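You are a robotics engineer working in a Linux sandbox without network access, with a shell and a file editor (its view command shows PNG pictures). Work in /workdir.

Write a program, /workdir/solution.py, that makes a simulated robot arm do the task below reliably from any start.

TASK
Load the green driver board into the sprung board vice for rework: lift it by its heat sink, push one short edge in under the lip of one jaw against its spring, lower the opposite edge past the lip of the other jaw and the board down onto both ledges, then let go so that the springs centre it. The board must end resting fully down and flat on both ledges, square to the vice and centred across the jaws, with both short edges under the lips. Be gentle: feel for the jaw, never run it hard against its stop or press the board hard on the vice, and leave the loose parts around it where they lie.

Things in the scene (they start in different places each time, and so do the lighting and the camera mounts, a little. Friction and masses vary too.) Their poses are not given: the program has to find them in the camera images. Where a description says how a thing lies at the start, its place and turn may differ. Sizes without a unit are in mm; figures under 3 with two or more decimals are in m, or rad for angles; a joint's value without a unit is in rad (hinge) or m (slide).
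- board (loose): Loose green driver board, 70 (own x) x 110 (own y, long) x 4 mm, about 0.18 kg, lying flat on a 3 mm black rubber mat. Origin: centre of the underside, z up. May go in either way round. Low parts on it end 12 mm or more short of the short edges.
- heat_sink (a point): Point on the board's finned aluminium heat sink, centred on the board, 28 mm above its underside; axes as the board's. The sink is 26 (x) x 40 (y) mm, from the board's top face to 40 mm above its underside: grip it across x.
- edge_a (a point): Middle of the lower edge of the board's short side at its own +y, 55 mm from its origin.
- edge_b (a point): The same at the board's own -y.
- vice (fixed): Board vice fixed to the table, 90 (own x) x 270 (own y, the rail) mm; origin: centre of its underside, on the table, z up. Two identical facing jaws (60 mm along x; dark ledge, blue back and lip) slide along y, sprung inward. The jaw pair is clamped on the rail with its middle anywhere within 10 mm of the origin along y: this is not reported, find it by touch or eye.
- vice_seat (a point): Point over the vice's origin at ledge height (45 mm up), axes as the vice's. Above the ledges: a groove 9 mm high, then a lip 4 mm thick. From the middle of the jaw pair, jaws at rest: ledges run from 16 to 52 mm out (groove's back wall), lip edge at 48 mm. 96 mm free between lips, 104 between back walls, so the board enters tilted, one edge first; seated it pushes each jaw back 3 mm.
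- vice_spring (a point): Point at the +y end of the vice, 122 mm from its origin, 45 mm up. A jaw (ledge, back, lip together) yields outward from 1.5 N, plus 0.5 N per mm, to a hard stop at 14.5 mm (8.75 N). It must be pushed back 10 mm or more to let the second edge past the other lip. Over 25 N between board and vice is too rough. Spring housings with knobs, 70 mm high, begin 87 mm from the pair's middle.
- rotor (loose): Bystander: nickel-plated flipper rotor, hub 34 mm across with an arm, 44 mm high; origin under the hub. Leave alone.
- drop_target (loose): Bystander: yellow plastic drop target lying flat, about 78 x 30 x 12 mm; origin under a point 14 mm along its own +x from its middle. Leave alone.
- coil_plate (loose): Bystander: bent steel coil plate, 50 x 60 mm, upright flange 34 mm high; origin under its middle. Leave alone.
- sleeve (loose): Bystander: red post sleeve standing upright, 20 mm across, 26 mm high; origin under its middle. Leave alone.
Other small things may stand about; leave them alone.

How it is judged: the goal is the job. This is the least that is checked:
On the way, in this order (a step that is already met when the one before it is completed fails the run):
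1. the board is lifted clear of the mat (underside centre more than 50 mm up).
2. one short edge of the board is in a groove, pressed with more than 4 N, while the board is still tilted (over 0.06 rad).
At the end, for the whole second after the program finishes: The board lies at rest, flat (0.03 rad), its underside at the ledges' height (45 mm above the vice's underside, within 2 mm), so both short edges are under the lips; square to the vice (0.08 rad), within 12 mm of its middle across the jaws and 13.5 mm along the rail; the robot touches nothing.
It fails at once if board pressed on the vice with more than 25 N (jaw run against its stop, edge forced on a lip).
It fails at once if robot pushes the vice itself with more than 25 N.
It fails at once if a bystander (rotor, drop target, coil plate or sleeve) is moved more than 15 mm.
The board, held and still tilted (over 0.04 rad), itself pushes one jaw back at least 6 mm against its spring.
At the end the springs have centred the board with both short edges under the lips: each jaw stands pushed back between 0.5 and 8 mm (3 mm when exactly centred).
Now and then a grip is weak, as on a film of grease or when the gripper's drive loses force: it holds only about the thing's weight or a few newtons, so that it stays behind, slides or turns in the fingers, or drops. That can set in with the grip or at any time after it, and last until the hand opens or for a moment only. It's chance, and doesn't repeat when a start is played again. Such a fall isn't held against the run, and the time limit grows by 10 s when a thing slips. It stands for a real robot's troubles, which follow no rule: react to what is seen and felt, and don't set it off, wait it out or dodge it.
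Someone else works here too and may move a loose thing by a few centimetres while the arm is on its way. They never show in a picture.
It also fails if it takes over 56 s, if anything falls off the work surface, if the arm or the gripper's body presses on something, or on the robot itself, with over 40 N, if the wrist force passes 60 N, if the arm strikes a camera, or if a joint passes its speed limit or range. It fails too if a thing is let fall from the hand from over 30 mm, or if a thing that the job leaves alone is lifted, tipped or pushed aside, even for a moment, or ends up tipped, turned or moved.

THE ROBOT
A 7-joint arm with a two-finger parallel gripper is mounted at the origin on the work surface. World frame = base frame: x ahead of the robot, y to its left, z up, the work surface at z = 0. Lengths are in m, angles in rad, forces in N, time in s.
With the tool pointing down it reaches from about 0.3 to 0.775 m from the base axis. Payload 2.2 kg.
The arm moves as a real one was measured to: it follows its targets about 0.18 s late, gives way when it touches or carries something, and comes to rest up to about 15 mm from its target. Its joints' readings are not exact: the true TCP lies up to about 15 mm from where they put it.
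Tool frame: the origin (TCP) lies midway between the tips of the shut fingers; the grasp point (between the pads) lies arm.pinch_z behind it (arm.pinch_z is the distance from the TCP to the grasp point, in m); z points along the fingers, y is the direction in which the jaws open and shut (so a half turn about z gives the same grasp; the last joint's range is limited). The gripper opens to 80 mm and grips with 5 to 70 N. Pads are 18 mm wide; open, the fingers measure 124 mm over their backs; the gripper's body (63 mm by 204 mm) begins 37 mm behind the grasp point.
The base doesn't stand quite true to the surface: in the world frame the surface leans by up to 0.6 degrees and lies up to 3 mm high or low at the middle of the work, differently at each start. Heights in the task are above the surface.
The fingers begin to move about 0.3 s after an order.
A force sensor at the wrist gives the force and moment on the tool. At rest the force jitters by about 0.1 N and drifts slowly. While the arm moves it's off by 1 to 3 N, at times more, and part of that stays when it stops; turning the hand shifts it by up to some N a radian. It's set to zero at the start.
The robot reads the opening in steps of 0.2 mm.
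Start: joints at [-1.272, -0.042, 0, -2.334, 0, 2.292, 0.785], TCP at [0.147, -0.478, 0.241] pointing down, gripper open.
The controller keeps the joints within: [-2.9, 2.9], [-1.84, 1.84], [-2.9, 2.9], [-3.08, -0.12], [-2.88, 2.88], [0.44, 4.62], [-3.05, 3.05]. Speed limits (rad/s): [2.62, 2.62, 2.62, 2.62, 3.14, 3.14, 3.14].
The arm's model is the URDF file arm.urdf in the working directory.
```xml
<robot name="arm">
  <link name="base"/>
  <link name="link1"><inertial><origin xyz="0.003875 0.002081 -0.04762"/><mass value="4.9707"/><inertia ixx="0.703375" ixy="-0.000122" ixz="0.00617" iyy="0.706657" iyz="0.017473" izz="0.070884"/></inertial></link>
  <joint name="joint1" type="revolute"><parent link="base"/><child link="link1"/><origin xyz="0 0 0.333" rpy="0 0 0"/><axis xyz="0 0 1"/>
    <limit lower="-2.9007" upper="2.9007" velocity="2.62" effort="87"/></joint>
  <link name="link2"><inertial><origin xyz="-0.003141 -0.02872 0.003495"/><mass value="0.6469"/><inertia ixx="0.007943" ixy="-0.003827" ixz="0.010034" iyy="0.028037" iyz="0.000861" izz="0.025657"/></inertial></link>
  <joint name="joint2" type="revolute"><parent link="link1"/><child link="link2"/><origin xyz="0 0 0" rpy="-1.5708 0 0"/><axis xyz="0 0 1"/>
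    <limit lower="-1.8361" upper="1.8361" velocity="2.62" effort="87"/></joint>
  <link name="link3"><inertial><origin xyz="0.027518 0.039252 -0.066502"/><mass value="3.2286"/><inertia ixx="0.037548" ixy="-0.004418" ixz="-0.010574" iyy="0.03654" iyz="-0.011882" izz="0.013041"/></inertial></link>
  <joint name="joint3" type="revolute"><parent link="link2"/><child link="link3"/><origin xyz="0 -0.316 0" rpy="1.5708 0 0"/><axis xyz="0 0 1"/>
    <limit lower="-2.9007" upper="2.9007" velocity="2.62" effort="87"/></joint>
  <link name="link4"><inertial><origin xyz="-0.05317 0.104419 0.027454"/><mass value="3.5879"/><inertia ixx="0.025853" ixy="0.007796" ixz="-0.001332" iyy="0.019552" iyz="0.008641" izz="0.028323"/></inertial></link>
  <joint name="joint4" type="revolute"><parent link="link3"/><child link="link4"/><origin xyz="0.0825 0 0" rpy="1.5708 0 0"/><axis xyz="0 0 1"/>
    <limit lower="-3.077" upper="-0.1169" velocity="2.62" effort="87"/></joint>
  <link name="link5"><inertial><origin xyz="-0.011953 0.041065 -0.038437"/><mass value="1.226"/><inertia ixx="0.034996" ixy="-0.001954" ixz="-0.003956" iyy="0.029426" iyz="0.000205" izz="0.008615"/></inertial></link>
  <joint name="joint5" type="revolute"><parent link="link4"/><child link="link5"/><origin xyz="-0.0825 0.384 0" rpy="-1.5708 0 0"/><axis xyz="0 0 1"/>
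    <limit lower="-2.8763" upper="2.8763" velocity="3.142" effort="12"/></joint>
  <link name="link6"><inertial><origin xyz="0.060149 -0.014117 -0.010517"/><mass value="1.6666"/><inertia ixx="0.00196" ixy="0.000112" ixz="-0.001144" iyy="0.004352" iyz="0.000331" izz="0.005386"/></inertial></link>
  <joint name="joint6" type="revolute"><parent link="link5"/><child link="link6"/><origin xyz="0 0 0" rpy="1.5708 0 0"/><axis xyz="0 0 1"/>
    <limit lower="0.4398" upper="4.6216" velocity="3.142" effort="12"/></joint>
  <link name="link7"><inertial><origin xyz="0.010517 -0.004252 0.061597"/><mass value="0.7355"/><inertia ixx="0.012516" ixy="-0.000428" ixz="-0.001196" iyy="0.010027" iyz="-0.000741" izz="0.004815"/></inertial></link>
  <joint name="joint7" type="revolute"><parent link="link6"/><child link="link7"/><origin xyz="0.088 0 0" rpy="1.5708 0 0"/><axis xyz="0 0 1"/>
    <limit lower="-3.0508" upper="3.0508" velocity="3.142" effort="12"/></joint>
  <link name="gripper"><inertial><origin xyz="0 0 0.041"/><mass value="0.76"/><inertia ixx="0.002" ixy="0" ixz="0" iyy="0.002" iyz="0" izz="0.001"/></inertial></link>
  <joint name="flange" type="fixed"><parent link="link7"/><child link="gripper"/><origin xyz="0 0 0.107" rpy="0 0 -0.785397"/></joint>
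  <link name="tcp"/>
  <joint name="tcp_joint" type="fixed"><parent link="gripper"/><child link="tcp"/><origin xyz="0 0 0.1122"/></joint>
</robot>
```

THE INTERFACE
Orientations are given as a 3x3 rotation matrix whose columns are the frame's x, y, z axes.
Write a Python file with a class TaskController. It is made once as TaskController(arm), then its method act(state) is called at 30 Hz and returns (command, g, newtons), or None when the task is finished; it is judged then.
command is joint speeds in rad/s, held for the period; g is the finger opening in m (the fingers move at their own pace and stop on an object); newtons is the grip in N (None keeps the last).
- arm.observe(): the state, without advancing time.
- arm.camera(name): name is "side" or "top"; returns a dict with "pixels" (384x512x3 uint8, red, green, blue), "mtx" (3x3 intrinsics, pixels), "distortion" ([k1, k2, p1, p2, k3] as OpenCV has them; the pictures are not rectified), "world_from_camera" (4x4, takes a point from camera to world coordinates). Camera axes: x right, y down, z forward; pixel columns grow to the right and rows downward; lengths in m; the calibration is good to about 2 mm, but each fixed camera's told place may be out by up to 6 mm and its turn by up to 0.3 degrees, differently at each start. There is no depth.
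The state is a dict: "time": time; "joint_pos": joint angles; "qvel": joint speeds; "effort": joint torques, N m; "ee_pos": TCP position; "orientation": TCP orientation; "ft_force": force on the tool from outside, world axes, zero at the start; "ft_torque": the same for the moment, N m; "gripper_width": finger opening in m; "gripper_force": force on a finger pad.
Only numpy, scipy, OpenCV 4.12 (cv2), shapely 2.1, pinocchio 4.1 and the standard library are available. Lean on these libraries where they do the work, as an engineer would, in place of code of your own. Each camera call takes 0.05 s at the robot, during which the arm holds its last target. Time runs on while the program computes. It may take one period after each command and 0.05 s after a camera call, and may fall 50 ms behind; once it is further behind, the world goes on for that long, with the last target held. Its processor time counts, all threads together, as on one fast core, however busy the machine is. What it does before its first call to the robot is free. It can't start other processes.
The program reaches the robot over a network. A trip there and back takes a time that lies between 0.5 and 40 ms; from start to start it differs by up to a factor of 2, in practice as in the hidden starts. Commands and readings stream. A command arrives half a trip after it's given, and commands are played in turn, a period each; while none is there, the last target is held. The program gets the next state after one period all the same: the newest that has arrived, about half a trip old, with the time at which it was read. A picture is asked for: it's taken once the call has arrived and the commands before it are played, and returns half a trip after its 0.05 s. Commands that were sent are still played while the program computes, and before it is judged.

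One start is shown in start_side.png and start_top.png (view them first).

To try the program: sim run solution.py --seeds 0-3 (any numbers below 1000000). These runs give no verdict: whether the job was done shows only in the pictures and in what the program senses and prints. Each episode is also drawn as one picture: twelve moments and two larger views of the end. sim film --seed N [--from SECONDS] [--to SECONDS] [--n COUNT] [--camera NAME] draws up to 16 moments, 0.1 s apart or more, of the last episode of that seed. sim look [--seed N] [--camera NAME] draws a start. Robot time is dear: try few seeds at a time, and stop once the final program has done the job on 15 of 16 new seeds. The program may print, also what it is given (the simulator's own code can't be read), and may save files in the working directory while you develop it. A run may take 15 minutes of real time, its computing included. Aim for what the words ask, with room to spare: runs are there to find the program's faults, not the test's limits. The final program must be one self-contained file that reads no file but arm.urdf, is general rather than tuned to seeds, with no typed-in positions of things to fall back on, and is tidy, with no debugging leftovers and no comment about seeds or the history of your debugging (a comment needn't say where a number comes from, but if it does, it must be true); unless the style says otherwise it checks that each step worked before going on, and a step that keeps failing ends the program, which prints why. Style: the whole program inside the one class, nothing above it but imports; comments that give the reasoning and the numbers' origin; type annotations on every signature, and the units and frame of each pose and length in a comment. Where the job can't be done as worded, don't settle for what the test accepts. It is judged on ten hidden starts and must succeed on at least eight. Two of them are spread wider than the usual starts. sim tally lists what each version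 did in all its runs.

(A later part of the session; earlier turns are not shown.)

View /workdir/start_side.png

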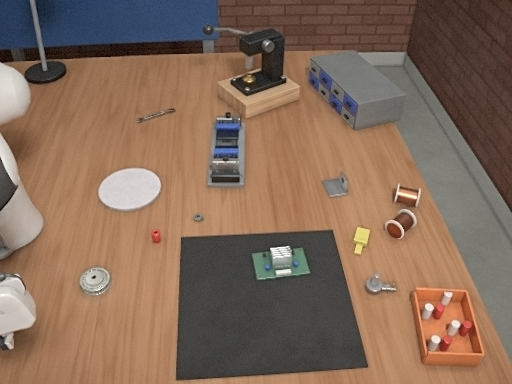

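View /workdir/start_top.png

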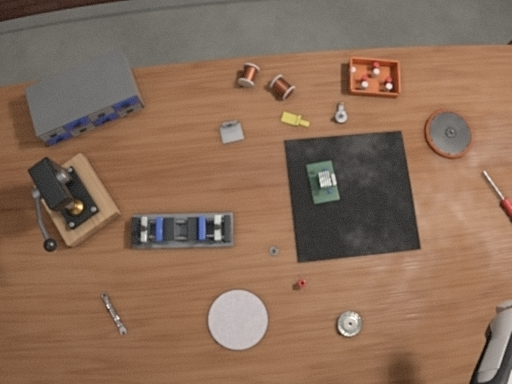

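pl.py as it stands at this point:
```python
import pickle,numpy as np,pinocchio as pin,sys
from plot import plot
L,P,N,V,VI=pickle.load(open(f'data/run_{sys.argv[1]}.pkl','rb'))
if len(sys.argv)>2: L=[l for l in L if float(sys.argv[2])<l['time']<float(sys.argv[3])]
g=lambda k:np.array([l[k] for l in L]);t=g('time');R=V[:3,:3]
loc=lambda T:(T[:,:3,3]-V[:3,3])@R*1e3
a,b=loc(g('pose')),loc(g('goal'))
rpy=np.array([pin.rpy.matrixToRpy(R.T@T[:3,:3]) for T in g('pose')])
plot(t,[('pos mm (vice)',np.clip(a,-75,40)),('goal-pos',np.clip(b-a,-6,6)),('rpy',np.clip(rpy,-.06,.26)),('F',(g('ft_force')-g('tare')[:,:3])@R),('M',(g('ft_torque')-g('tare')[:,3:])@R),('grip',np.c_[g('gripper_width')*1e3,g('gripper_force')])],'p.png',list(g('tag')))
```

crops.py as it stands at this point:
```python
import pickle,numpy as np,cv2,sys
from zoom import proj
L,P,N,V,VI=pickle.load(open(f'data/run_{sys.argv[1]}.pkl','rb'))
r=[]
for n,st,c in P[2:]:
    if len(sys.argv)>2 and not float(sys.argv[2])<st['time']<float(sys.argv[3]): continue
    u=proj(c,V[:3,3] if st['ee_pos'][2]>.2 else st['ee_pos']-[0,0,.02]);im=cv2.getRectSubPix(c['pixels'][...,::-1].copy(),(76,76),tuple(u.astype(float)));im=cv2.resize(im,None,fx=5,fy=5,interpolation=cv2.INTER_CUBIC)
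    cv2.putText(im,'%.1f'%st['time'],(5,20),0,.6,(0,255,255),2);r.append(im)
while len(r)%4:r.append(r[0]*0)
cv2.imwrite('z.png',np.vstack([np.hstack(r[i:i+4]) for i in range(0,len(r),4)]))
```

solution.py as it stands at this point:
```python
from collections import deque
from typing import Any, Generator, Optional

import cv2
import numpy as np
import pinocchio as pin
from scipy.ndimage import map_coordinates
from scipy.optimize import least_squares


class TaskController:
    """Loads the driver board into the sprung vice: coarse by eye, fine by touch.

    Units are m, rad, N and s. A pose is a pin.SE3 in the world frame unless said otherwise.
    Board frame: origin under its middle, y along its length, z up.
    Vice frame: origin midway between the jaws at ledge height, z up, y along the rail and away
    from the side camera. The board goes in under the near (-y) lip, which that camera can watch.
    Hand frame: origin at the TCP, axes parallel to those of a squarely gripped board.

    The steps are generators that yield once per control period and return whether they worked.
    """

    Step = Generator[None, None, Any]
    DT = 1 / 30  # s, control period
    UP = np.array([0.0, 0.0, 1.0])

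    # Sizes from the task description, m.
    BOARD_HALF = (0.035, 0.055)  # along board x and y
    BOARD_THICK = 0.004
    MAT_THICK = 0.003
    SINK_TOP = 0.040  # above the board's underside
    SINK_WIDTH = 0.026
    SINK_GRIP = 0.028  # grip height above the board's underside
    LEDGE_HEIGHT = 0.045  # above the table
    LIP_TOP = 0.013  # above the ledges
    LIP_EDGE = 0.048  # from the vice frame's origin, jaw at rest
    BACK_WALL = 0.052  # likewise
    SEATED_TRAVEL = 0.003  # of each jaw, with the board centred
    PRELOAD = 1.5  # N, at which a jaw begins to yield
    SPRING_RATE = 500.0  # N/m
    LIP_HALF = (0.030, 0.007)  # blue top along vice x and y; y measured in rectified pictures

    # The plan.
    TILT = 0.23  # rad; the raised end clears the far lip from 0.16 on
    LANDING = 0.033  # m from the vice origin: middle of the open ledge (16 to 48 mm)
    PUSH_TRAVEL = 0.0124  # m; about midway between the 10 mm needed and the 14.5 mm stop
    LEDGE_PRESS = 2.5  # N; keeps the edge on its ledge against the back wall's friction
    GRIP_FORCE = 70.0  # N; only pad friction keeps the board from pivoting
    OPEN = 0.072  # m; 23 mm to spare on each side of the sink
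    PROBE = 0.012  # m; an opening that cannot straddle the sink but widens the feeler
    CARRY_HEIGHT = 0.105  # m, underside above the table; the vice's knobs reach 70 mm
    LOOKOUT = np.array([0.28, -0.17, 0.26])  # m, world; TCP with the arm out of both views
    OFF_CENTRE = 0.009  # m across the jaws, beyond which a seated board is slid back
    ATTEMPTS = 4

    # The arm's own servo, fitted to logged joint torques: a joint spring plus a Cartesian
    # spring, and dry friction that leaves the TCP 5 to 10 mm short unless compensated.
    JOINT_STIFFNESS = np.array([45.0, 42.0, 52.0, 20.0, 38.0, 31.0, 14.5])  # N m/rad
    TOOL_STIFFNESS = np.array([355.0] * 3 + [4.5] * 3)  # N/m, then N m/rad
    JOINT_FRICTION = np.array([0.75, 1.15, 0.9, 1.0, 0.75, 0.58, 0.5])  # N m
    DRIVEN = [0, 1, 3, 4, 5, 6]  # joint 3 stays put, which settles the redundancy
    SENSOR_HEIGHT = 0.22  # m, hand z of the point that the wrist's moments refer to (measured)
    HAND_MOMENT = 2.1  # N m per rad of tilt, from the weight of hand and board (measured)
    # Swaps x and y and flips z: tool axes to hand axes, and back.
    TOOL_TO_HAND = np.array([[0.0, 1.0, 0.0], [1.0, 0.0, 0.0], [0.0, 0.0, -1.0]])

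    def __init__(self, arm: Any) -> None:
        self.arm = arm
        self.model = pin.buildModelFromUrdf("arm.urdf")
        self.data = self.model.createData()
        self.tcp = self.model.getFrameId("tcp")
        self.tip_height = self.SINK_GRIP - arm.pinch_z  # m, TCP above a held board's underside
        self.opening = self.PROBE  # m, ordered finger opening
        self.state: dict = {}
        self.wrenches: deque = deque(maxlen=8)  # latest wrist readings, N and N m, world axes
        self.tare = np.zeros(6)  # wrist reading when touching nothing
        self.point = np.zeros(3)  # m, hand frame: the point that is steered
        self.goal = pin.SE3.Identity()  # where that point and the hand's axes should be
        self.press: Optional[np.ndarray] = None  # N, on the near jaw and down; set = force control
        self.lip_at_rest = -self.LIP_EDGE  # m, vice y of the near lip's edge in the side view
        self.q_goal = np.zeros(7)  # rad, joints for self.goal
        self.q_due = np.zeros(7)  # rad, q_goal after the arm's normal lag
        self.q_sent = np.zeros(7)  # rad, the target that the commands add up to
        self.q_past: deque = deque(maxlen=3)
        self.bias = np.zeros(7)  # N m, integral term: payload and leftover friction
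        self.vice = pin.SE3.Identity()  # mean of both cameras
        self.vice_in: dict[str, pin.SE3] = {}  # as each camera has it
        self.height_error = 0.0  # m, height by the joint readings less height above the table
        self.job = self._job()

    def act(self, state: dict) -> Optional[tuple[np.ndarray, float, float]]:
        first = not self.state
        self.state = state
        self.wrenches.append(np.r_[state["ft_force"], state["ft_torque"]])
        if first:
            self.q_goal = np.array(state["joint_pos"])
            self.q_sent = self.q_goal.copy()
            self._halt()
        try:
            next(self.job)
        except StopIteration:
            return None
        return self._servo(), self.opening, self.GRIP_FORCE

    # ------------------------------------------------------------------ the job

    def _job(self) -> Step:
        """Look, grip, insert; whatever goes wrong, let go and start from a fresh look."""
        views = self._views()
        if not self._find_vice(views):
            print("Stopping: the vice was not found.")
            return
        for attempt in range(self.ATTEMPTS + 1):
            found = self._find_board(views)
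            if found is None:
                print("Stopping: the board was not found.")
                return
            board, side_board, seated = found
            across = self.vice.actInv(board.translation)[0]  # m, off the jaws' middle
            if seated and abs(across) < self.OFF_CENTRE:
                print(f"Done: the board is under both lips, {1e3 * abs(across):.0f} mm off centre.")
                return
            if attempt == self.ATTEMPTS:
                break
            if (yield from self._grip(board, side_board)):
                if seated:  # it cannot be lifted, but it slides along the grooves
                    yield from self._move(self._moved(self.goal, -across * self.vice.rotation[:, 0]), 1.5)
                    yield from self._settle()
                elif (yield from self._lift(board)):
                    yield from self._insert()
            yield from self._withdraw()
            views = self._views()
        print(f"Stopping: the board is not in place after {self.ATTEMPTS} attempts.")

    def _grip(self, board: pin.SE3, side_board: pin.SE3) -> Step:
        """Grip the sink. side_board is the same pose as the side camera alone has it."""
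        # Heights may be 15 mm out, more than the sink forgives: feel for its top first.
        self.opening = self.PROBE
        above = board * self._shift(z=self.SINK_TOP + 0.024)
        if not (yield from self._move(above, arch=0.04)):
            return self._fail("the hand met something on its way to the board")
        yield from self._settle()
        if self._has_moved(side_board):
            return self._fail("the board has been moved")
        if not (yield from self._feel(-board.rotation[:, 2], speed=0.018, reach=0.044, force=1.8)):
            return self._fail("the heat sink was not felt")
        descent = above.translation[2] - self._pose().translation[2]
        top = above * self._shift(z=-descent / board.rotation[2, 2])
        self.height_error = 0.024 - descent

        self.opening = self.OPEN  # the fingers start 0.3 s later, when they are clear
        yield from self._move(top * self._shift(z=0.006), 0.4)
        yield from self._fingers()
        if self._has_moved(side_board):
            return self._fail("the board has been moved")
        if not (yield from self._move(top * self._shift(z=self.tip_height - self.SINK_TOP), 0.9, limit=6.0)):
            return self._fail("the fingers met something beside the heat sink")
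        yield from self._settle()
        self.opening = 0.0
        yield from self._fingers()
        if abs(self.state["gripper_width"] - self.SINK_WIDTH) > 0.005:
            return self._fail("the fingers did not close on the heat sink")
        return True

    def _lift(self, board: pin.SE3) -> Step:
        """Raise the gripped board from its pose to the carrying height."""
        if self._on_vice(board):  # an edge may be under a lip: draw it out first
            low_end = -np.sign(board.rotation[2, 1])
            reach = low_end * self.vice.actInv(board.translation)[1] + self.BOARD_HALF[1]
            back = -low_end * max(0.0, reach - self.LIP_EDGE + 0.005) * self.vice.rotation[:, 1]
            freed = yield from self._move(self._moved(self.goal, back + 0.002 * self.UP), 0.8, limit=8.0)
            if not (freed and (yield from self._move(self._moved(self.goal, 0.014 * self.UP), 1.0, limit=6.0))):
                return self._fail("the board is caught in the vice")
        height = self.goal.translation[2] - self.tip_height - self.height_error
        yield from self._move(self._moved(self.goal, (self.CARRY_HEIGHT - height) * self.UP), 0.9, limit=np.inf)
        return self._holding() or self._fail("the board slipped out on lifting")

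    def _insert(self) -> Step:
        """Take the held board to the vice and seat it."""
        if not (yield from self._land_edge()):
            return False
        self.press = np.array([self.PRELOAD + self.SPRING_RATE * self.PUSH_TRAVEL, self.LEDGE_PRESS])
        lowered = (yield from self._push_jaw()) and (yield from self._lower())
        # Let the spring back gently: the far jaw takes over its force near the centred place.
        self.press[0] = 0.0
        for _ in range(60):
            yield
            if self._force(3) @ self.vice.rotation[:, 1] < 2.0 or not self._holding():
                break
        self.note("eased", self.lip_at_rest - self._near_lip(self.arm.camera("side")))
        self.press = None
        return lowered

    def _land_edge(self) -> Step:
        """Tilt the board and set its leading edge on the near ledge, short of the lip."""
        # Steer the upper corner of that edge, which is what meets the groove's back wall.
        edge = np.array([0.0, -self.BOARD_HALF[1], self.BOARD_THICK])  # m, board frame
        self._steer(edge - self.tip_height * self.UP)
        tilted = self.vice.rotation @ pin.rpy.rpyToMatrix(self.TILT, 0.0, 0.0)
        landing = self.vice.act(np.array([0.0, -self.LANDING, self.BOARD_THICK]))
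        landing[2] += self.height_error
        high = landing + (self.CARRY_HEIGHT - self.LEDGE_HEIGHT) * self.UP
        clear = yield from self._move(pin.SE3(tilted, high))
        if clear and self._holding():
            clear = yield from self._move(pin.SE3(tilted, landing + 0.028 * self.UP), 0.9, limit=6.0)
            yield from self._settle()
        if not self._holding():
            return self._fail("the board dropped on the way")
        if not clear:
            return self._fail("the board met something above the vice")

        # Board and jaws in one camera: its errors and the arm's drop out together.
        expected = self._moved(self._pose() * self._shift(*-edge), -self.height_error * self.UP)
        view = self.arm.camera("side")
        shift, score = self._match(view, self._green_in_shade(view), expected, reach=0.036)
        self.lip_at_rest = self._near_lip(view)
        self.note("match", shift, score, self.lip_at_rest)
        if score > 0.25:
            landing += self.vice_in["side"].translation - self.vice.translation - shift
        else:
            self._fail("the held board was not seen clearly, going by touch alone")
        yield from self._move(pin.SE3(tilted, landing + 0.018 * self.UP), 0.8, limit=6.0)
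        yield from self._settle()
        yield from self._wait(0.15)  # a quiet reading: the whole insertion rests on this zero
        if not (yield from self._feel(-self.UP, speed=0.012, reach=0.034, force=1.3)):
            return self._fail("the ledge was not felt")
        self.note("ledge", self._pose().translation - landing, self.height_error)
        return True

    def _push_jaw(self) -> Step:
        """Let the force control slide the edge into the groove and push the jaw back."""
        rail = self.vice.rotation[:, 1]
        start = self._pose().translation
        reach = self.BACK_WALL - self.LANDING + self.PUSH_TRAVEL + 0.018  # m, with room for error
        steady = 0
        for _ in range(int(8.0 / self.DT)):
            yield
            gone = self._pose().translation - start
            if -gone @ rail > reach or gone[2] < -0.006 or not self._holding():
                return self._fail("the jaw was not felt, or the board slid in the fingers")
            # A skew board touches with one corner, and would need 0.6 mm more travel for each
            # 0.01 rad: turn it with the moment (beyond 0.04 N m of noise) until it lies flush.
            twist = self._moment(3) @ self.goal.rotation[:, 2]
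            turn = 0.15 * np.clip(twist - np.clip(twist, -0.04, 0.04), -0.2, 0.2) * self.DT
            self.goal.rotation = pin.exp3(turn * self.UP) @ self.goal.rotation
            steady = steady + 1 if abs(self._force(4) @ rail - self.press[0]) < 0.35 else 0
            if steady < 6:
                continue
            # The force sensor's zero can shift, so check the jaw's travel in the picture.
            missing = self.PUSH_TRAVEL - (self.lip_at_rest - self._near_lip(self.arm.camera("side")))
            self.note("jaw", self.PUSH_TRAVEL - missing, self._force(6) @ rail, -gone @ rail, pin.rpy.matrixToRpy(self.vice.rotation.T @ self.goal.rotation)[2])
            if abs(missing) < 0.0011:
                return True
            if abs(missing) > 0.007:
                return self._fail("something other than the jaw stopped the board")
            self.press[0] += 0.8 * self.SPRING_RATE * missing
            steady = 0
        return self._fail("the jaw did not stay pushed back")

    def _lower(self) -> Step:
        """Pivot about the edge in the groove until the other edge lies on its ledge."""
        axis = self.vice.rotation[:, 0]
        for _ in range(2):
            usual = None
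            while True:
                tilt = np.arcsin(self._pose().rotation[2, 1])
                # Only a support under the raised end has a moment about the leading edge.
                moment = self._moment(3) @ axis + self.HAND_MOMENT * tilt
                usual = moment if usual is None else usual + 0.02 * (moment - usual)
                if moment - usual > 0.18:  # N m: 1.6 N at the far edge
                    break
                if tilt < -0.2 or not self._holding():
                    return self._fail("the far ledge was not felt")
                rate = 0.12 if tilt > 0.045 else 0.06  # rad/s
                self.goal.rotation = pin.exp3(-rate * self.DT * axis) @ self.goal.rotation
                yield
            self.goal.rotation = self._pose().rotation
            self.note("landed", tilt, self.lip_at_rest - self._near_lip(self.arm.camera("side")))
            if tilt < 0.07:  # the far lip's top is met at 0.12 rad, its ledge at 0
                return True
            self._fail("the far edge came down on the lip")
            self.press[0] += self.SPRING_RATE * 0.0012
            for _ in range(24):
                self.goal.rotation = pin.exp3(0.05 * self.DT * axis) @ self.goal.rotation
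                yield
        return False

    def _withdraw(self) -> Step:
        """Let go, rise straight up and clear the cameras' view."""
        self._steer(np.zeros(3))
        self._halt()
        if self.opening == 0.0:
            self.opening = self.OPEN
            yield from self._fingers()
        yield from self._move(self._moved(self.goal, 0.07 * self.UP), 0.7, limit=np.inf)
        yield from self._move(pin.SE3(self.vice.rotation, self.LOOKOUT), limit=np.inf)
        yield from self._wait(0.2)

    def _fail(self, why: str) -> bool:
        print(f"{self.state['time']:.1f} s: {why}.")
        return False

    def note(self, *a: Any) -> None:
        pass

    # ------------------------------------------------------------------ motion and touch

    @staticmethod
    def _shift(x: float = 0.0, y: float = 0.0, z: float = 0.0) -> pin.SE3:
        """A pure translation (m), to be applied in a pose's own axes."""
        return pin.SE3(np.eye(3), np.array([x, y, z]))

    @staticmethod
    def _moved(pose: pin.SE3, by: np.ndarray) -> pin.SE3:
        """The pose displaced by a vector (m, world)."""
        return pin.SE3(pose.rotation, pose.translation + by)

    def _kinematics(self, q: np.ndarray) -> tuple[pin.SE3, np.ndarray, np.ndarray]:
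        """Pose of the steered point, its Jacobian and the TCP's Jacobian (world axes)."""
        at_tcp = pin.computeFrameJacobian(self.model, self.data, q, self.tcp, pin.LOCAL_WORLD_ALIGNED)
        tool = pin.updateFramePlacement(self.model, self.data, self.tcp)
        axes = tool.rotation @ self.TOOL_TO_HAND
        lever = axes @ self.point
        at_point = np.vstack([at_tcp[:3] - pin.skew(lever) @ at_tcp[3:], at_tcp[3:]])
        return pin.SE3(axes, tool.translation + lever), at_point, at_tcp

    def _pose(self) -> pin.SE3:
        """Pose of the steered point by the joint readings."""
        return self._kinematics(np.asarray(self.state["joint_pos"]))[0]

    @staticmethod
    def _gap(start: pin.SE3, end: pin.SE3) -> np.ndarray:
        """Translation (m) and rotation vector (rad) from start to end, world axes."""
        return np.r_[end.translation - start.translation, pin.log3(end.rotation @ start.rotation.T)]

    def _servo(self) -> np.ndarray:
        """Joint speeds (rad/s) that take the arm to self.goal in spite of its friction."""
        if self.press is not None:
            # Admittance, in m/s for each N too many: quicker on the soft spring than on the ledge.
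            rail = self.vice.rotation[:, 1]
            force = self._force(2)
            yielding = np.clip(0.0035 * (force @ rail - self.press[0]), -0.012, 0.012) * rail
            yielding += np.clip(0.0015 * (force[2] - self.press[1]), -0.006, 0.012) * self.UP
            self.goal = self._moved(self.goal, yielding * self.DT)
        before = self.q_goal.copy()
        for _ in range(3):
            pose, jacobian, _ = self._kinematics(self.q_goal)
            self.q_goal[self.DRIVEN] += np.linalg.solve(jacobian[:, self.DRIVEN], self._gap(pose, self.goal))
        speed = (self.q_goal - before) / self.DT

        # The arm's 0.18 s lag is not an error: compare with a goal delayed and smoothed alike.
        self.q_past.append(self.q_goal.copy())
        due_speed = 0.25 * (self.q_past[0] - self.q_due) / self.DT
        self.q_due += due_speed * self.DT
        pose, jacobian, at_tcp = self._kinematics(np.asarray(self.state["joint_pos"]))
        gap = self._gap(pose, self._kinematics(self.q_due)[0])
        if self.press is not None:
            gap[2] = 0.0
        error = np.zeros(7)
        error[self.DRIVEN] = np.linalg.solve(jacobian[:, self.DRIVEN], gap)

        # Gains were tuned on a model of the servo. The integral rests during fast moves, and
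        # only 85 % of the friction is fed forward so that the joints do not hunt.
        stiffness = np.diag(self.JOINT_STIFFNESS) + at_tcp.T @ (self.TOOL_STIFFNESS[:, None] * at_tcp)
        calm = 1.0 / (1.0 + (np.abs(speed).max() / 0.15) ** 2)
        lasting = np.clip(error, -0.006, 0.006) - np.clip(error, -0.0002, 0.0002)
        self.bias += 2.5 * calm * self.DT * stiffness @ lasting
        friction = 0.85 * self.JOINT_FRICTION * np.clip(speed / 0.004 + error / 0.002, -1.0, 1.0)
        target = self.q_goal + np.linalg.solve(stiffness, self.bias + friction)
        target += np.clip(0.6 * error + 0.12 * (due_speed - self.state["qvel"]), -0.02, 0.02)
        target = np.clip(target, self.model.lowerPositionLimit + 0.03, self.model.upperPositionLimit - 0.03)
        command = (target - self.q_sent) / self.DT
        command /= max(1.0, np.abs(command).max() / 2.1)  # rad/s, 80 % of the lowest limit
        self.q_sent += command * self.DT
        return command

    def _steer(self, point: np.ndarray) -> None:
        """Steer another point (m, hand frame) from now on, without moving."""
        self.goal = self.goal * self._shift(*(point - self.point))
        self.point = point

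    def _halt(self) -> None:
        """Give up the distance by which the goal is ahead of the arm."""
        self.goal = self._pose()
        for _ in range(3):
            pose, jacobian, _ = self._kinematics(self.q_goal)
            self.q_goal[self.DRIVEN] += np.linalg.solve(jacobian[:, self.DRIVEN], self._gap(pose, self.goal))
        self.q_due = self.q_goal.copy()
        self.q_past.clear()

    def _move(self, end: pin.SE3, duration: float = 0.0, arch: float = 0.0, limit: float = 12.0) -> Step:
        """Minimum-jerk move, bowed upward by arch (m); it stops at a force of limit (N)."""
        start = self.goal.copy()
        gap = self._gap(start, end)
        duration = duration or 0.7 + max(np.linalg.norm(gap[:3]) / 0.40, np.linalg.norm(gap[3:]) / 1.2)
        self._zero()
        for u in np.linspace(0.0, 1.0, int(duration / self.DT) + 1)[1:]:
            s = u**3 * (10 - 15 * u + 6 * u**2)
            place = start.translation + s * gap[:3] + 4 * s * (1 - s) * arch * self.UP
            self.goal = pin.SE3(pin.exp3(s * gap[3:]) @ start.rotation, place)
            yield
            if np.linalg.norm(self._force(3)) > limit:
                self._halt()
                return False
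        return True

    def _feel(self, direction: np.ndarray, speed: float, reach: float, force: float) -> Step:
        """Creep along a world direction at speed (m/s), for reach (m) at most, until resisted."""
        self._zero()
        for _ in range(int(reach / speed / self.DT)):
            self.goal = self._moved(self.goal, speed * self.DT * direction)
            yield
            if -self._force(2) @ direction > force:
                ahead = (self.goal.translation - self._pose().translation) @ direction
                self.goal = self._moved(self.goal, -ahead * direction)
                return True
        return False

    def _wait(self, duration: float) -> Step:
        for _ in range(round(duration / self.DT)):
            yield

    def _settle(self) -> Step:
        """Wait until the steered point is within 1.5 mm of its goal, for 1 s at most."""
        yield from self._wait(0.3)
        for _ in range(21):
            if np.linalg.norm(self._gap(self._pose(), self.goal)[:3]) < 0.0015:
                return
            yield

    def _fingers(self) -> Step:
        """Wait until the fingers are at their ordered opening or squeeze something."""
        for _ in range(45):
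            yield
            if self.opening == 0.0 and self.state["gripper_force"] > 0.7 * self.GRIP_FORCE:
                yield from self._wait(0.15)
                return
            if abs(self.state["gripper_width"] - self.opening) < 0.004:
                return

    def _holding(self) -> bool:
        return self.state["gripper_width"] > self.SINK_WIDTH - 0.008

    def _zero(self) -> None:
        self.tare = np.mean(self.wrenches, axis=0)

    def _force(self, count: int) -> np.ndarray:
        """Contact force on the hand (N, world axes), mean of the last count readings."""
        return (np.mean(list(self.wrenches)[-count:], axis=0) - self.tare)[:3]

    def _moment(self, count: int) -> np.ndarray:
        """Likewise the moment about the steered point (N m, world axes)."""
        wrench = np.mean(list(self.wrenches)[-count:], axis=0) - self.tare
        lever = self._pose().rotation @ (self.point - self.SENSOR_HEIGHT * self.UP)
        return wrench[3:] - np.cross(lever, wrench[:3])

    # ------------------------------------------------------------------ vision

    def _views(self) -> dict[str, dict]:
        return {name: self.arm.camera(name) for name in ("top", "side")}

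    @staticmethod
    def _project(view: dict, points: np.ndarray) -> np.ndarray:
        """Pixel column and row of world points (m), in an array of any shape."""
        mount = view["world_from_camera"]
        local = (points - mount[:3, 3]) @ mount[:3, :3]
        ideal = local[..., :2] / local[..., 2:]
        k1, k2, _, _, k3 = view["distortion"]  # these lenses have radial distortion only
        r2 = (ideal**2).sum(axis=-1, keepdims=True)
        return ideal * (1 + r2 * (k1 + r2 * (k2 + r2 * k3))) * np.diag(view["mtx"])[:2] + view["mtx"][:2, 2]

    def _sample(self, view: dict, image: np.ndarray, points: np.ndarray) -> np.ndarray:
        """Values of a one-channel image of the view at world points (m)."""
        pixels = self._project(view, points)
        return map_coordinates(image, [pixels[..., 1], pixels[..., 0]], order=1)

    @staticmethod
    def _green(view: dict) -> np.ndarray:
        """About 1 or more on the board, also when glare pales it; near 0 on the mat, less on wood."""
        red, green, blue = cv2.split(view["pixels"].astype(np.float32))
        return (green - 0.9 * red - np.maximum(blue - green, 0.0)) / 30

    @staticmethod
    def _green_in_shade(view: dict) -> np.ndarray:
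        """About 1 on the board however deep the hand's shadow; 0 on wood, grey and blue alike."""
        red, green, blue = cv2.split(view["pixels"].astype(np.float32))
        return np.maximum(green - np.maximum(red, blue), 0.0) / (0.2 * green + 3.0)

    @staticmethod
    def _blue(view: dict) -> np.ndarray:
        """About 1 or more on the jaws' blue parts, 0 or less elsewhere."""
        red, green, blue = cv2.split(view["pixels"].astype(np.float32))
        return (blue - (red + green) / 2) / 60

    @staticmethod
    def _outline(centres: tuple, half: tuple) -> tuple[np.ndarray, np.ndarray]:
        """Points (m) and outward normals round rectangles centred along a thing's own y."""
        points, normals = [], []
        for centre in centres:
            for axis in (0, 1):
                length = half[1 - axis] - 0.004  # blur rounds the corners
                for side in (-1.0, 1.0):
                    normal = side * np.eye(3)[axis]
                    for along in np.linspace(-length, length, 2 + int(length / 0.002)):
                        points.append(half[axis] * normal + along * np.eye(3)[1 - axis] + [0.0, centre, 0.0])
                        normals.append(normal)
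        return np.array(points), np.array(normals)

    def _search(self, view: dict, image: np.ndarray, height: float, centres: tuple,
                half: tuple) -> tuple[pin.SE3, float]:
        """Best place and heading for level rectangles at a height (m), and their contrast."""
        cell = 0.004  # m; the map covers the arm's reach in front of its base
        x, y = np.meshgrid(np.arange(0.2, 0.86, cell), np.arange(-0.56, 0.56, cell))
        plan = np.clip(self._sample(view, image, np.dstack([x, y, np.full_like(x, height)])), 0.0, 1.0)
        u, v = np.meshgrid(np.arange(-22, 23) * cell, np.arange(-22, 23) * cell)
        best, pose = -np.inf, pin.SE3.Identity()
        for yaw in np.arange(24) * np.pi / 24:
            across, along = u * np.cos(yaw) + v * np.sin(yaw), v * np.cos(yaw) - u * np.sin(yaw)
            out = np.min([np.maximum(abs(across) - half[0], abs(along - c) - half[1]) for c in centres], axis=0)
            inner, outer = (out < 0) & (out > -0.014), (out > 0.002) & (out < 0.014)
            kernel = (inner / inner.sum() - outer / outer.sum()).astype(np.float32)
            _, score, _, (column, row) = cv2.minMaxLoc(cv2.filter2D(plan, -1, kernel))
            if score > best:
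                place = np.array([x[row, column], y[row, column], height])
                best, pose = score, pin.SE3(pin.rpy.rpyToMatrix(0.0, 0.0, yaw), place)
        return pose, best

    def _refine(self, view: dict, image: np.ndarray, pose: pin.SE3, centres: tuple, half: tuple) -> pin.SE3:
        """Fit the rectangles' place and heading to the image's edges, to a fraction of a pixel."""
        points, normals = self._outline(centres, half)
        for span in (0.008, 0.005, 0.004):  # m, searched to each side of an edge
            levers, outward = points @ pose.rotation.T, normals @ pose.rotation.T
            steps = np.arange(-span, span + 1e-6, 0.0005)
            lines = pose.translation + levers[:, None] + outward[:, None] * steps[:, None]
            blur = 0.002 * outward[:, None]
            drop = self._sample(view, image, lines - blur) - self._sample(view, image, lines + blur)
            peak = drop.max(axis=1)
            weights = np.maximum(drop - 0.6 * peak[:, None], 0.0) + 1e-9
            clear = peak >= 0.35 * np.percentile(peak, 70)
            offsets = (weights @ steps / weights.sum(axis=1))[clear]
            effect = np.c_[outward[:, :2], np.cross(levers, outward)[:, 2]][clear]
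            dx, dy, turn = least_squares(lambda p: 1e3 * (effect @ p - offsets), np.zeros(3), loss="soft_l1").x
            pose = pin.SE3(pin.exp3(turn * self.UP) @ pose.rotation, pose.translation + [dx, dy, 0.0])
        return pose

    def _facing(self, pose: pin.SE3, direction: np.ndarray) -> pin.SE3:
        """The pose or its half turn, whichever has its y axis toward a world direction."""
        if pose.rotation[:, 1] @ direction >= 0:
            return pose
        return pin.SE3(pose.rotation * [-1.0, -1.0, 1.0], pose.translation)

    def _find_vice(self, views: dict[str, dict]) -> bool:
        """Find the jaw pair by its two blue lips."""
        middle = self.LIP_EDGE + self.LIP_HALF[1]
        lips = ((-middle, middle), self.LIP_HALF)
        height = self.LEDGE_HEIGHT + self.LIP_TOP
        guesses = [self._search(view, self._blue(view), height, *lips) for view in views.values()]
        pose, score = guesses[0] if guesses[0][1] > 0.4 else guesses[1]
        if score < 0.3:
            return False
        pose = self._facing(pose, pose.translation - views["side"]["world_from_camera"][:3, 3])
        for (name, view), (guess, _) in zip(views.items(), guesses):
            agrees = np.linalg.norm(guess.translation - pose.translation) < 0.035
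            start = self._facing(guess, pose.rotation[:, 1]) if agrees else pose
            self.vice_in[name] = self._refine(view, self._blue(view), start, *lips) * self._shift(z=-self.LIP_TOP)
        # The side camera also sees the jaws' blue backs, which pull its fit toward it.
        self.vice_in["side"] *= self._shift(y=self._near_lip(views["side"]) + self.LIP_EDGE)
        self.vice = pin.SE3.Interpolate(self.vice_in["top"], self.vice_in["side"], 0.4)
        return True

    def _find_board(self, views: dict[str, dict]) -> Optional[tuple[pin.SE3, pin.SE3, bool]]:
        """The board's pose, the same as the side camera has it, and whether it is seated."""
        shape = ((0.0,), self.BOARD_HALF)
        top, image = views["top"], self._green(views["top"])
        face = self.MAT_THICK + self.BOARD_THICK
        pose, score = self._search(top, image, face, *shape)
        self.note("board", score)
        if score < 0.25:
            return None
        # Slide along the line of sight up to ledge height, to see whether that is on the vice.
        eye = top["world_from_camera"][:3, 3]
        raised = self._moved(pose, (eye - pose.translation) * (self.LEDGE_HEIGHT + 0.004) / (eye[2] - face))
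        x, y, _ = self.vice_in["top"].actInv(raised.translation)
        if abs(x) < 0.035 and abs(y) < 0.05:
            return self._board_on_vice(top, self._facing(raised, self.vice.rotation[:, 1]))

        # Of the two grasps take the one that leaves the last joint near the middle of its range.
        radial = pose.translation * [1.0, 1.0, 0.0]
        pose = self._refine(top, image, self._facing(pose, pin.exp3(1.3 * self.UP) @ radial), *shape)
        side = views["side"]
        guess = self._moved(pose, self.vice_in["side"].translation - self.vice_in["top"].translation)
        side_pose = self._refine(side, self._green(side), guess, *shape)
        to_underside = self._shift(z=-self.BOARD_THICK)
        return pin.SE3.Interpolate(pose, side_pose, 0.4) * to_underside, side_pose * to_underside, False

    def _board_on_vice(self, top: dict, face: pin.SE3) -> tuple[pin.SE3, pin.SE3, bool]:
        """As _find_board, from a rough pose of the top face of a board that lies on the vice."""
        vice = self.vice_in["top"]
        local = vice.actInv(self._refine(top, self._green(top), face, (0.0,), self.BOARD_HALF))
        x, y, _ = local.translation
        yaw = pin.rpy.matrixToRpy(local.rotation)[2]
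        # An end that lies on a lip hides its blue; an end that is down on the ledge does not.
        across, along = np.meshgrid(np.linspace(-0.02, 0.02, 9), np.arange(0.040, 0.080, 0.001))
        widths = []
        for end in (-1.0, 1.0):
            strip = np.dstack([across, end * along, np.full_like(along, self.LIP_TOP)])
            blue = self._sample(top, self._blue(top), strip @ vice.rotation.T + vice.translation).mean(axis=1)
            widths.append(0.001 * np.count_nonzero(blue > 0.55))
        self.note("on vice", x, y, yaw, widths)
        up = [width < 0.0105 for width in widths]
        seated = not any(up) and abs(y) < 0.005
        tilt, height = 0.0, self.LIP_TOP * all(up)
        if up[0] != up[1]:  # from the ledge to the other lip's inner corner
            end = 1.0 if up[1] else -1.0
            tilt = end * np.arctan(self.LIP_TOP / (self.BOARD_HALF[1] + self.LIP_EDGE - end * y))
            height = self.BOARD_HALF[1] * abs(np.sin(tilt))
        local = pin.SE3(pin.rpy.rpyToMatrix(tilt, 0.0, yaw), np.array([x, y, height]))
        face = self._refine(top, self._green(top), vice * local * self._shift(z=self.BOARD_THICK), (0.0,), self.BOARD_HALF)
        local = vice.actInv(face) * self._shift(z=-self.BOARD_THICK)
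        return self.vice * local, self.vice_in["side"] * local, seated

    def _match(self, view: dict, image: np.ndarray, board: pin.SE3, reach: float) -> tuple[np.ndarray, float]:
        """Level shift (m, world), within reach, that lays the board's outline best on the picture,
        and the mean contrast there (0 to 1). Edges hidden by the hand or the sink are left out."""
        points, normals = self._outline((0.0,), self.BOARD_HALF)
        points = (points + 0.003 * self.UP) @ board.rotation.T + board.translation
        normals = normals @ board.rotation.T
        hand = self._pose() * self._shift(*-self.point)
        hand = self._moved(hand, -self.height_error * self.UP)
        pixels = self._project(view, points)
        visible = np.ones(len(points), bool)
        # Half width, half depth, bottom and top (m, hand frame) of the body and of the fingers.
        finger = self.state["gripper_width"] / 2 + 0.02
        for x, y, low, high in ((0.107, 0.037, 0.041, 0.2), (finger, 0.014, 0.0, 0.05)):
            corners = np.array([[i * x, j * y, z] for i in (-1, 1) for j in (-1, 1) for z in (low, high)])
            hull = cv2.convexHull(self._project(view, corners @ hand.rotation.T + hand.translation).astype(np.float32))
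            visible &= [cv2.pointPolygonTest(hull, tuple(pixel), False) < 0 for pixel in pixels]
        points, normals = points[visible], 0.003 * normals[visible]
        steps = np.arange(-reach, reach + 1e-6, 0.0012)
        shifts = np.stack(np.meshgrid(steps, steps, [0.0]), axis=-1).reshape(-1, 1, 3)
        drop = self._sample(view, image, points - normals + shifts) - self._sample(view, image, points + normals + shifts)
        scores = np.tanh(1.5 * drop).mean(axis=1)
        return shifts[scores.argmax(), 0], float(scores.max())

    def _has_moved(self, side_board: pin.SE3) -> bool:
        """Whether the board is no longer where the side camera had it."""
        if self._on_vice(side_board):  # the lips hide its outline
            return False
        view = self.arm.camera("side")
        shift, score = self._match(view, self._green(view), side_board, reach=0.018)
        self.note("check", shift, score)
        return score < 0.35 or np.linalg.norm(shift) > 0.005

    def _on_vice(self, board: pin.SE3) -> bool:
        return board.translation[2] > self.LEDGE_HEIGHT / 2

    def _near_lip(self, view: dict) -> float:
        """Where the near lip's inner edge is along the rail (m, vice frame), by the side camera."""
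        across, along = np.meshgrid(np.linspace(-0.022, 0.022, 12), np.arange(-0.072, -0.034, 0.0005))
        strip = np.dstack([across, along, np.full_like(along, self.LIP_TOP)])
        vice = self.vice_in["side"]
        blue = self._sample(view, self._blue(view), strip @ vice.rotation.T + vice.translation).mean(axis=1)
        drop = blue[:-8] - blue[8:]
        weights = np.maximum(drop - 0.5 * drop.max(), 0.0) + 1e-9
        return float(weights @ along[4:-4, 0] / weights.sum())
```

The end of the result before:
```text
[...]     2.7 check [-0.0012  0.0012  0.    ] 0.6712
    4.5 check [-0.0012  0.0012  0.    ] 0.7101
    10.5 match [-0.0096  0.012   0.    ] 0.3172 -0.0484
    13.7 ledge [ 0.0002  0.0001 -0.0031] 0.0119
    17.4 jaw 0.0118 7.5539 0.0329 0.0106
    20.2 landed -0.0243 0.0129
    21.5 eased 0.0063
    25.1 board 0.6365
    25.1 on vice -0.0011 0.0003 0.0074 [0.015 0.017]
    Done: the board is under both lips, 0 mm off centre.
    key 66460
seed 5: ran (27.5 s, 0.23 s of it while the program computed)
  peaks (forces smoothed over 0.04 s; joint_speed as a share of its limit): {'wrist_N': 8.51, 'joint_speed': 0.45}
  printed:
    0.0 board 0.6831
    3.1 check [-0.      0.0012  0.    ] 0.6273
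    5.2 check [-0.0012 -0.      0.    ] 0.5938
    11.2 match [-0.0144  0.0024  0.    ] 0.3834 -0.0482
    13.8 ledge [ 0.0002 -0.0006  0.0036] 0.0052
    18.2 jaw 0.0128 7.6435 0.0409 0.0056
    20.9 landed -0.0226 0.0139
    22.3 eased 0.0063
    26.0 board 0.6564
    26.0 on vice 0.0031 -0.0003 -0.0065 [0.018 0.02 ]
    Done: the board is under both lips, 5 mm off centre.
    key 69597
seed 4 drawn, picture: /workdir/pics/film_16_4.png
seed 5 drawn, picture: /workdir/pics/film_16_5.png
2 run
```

```bash
cd /workdir; python3 pl.py 69597 10 24; python3 crops.py 69597
```

View /workdir/p.png

View /workdir/z.png

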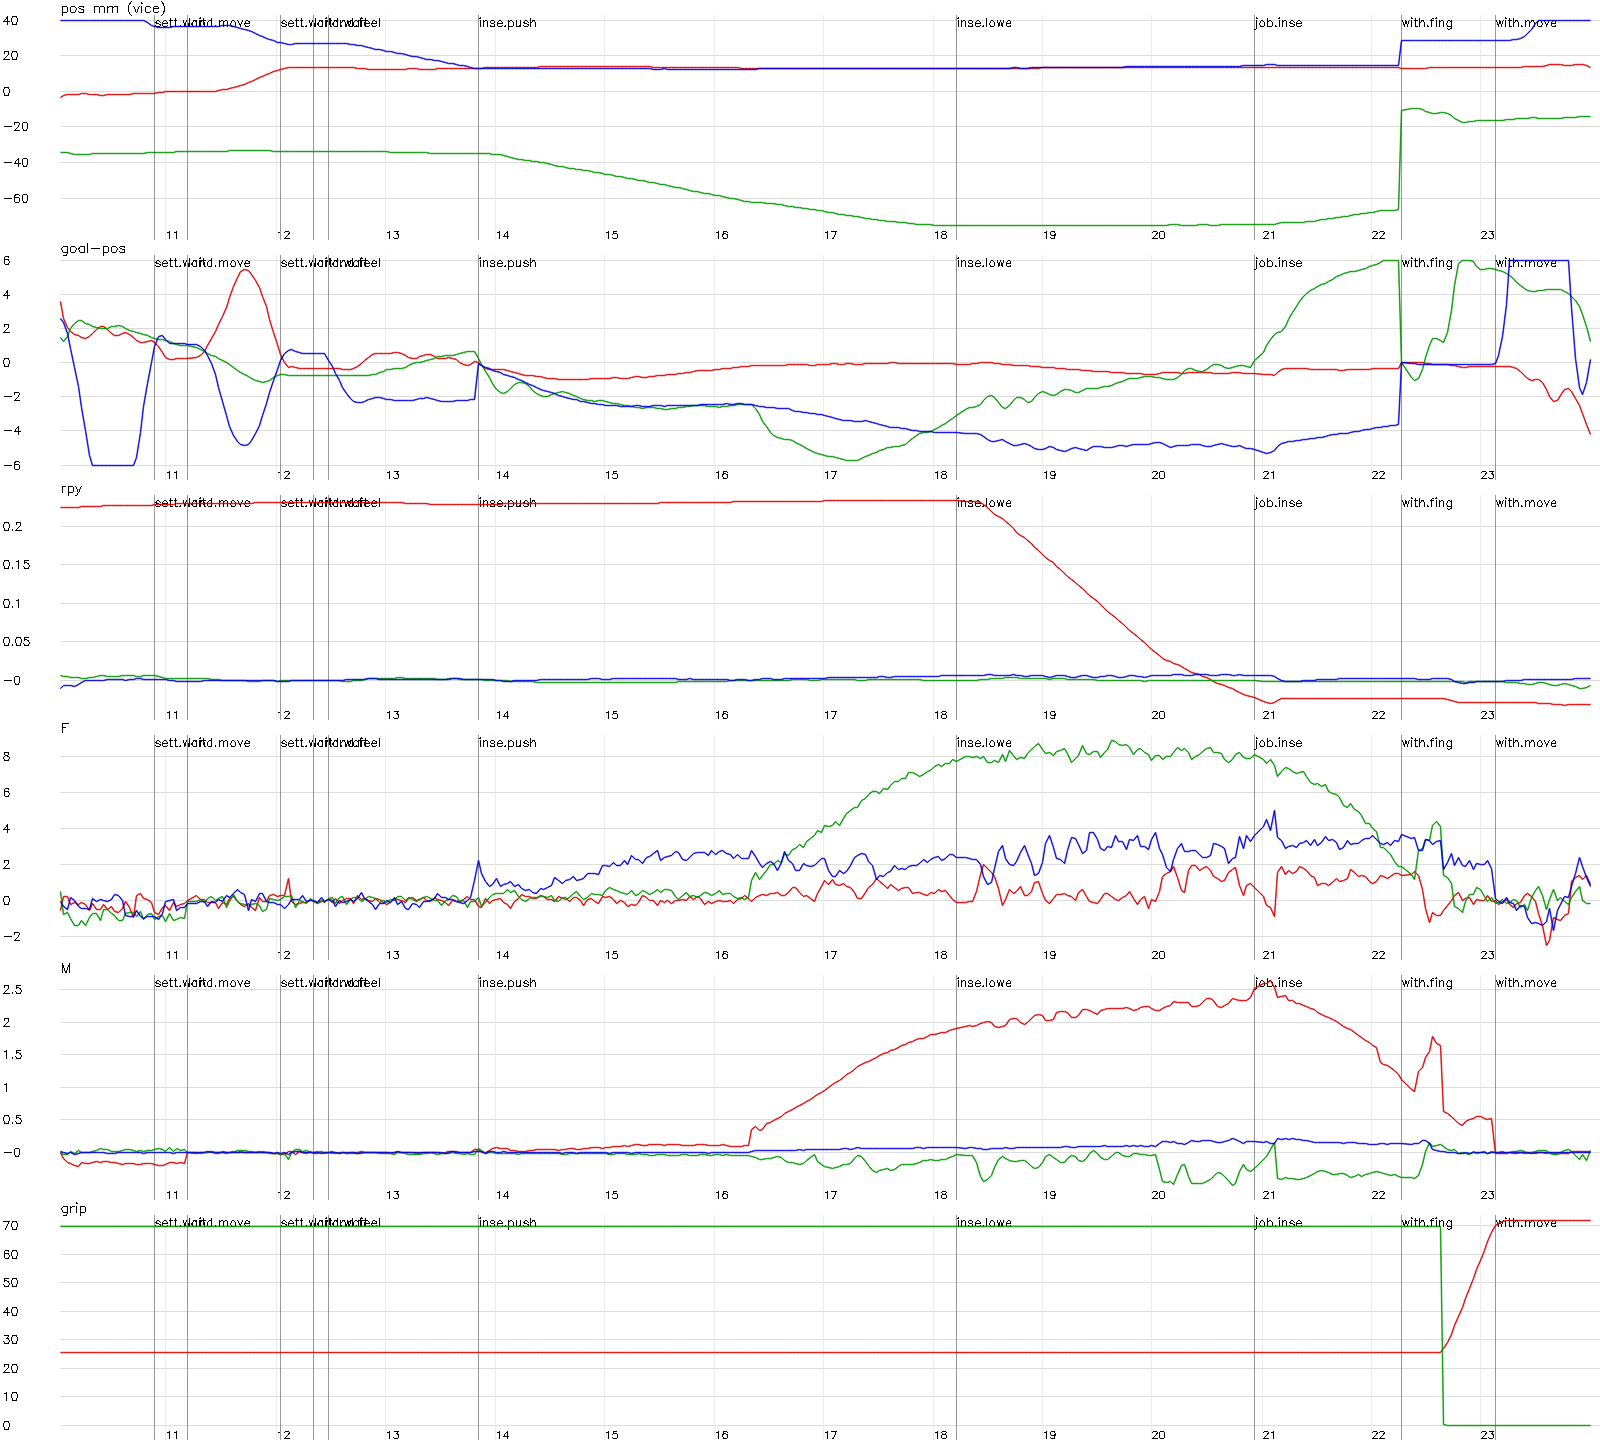

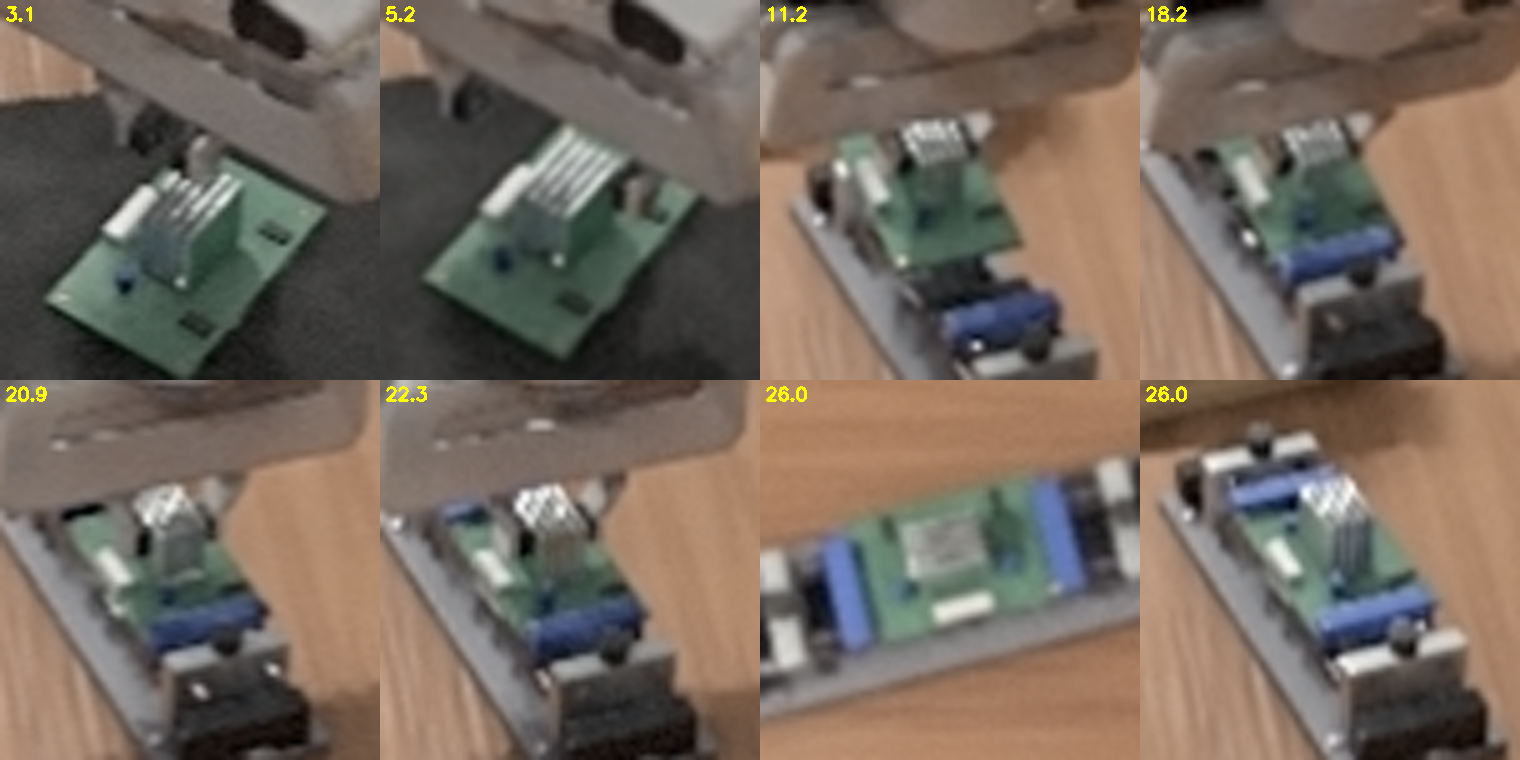

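```bash
cd /workdir; cat > ed.py <<'E'
class Ed:
    def __init__(s): s.s=open('solution.py').read()
    def between(s,a,b,new): i=s.s.index(a);j=s.s.index(b,i);s.s=s.s[:i]+new+s.s[j:]
    def rep(s,a,b): assert s.s.count(a)==1,(s.s.count(a),a);s.s=s.s.replace(a,b)
    def save(s): open('solution.py','w').write(s.s);open('dev.py','w').write(s.s+open('dev_tail.py').read())
E
python3 - <<'E'
from ed import Ed
e=Ed();rep=e.rep
rep('''        if self.press is not None:
            gap[2] = 0.0
''','''        load = np.zeros(7)  # N m
        if self.press is not None:
            gap[2] = 0.0
            # Carry the jaw's spring directly: the integral would lag and then overshoot.
            spring = np.clip(self._force(4) @ rail, 0.0, self.PRELOAD + self.SPRING_RATE * self.PUSH_TRAVEL)
            load = -spring * rail @ jacobian[:3]
''')
rep("self.bias + friction)","self.bias + friction + load)")
rep('''            rail = self.vice.rotation[:, 1]
            force = self._force(2)''','''            force = self._force(2)''')
rep('''in spite of its friction."""
''','''in spite of its friction."""
        rail = self.vice.rotation[:, 1]
''')
rep('''        points = (points + 0.003 * self.UP) @ board.rotation.T + board.translation
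        normals = normals @ board.rotation.T
''','''        points, normals = points @ board.rotation.T + board.translation, normals @ board.rotation.T
        # Where a side face is turned to the camera its lower edge is the outline, else its upper.
        averted = normals @ (view["world_from_camera"][:3, 3] - board.translation) < 0
        points[averted] += self.BOARD_THICK * board.rotation[:, 2]
''')
rep("        height = self.LEDGE_HEIGHT + self.LIP_TOP\n","        height = self.LEDGE_HEIGHT + self.LIP_TOP / 2  # the sides are blue too\n")
rep("self._shift(z=-self.LIP_TOP)","self._shift(z=-self.LIP_TOP / 2)")
rep("        # The side camera also sees the jaws' blue backs, which pull its fit toward it.\n","        # From the side, the near lip's inner edge is the sharpest mark along the rail.\n")
rep("if score > 0.25:","if score > 0.15:")
rep('''        self.note("ledge", self._pose().translation - landing, self.height_error)
        return True
''','''        self.note("ledge", self._pose().translation - landing, self.height_error)
        # An early touch means that the board was lower, so further along the line of sight.
        sight = landing - view["world_from_camera"][:3, 3]
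        early = self._pose().translation[2] - landing[2]
        self.sideways = np.clip(early * sight @ self.vice.rotation[:, 0] / sight[2], -0.006, 0.006)
        return True
''')
rep('''            # A skew board''','''            self.goal = self._moved(self.goal, 0.06 * self.sideways * self.vice.rotation[:, 0])
            self.sideways *= 0.94
            # A skew board''')
rep("        self.job = self._job()","        self.sideways = 0.0  # m along vice x, still to be made up while sliding on the ledge\n        self.job = self._job()")
e.save()
E
sim run dev.py --seeds 0-3
```

```text
seed 0: ran (58.63 s, 0.26 s of it while the program computed)
  peaks (forces smoothed over 0.04 s; joint_speed as a share of its limit): {'wrist_N': 8.43, 'joint_speed': 0.55}
  printed:
    0.0 board 0.6159
    3.4 check [-0.      0.0024  0.    ] 0.6298
    5.4 check [-0.      0.0024  0.    ] 0.6412
    8.5 s: the board slipped out on lifting.
    11.9 board 0.6281
    14.0 check [-0.      0.0024  0.    ] 0.6423
    16.0 check [-0.      0.0024  0.    ] 0.6406
    21.7 match [-0.0036  0.006   0.    ] 0.2396 -0.0481
    24.6 ledge [ 0.0001 -0.      0.0006] 0.0097
    27.4 jaw 0.013 7.6263 0.0246 0.0186
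    29.6 landed 0.0029 0.0129
    30.6 eased 0.0062
    34.1 board 0.6368
    34.1 on vice -0.0139 -0.0015 -0.0062 [0.018 0.02 ]
    45.8 board 0.6466
    45.8 on vice -0.0139 -0.0016 0.0 [0.018 0.019]
    key 37440
    57.1 board 0.6441
    57.1 on vice -0.0142 -0.0014 -0.0032 [0.018 0.019]
    Stopping: the board is not in place after 4 attempts.
    key 37440
seed 1: ran (39.47 s, 0.23 s of it while the program computed)
  peaks (forces smoothed over 0.04 s; joint_speed as a share of its limit): {'wrist_N': 7.02, 'joint_speed': 0.67}
  printed:
    0.0 board 0.7389
    3.9 check [-0.      0.0012  0.    ] 0.7353
    5.9 check [-0.      0.0012  0.    ] 0.7366
    6.5 s: the fingers met something beside the heat sink.
    9.4 board 0.7298
    11.3 check [-0.      0.0012  0.    ] 0.7433
    13.3 check [-0.      0.0012  0.    ] 0.7393
    15.4 s: the fingers did not close on the heat sink.
    18.9 board 0.717
    20.8 check [-0.      0.0012  0.    ] 0.7497
    22.9 check [-0.      0.0012  0.    ] 0.7429
    24.9 s: the fingers did not close on the heat sink.
    28.4 board 0.6992
    30.3 check [-0.      0.0012  0.    ] 0.738
    32.4 check [-0.      0.0012  0.    ] 0.7371
    34.4 s: the fingers did not close on the heat sink.
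    38.0 board 0.7124
    Stopping: the board is not in place after 4 attempts.
    key 26348
seed 2: ran (39.83 s, 0.24 s of it while the program computed)
  peaks (forces smoothed over 0.04 s; joint_speed as a share of its limit): {'wrist_N': 5.15, 'joint_speed': 0.67}; upsets: ['board was moved 19 mm at 2.2 s']
  printed:
    0.0 board 0.6536
    3.3 check [ 0.018  -0.0072  0.    ] 0.6371
    3.3 s: the board has been moved.
    6.9 board 0.6367
    9.1 check [0.0012 0.0024 0.    ] 0.6212
    11.1 check [0.0012 0.0024 0.    ] 0.6208
    13.2 s: the fingers did not close on the heat sink.
    17.4 board 0.6188
    19.5 check [0.0012 0.0012 0.    ] 0.5982
    21.6 check [0.0012 0.0012 0.    ] 0.5979
    23.7 s: the fingers did not close on the heat sink.
    27.9 board 0.6333
    30.0 check [0.0012 0.0024 0.    ] 0.6102
    32.1 check [0.0012 0.0024 0.    ] 0.5977
    34.2 s: the fingers did not close on the heat sink.
    38.4 board 0.6372
    Stopping: the board is not in place after 4 attempts.
    key 86377
seed 3: ran (34.55 s, 0.24 s of it while the program computed)
  peaks (forces smoothed over 0.04 s; joint_speed as a share of its limit): {'wrist_N': 9.01, 'joint_speed': 0.55}; upsets: ['board was moved 25 mm at 1.3 s']
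  printed:
    0.0 board 0.7158
    2.4 check [-0.0132  0.018   0.    ] 0.4
    2.4 s: the board has been moved.
    5.7 board 0.7073
    8.4 check [-0.      0.0024  0.    ] 0.6802
    10.8 check [-0.      0.0024  0.    ] 0.709
    17.5 match [-0.006  -0.0036  0.    ] 0.181 -0.0494
    20.1 ledge [ 0.0001 -0.0002  0.0047] 0.0016
    24.1 jaw 0.0108 7.4223 0.0416 0.0
    25.0 jaw 0.0122 8.1032 0.0431 0.0
    28.3 landed -0.0601 0.0131
    29.5 eased 0.0054
    33.1 board 0.6872
    33.1 on vice -0.0026 -0.0009 -0.0076 [0.016 0.015]
    Done: the board is under both lips, 1 mm off centre.
    key 76332
seed 0 drawn, picture: /workdir/pics/film_20_0.png
seed 1 drawn, picture: /workdir/pics/film_20_1.png
seed 2 drawn, picture: /workdir/pics/film_20_2.png
seed 3 drawn, picture: /workdir/pics/film_20_3.png
4 run
```

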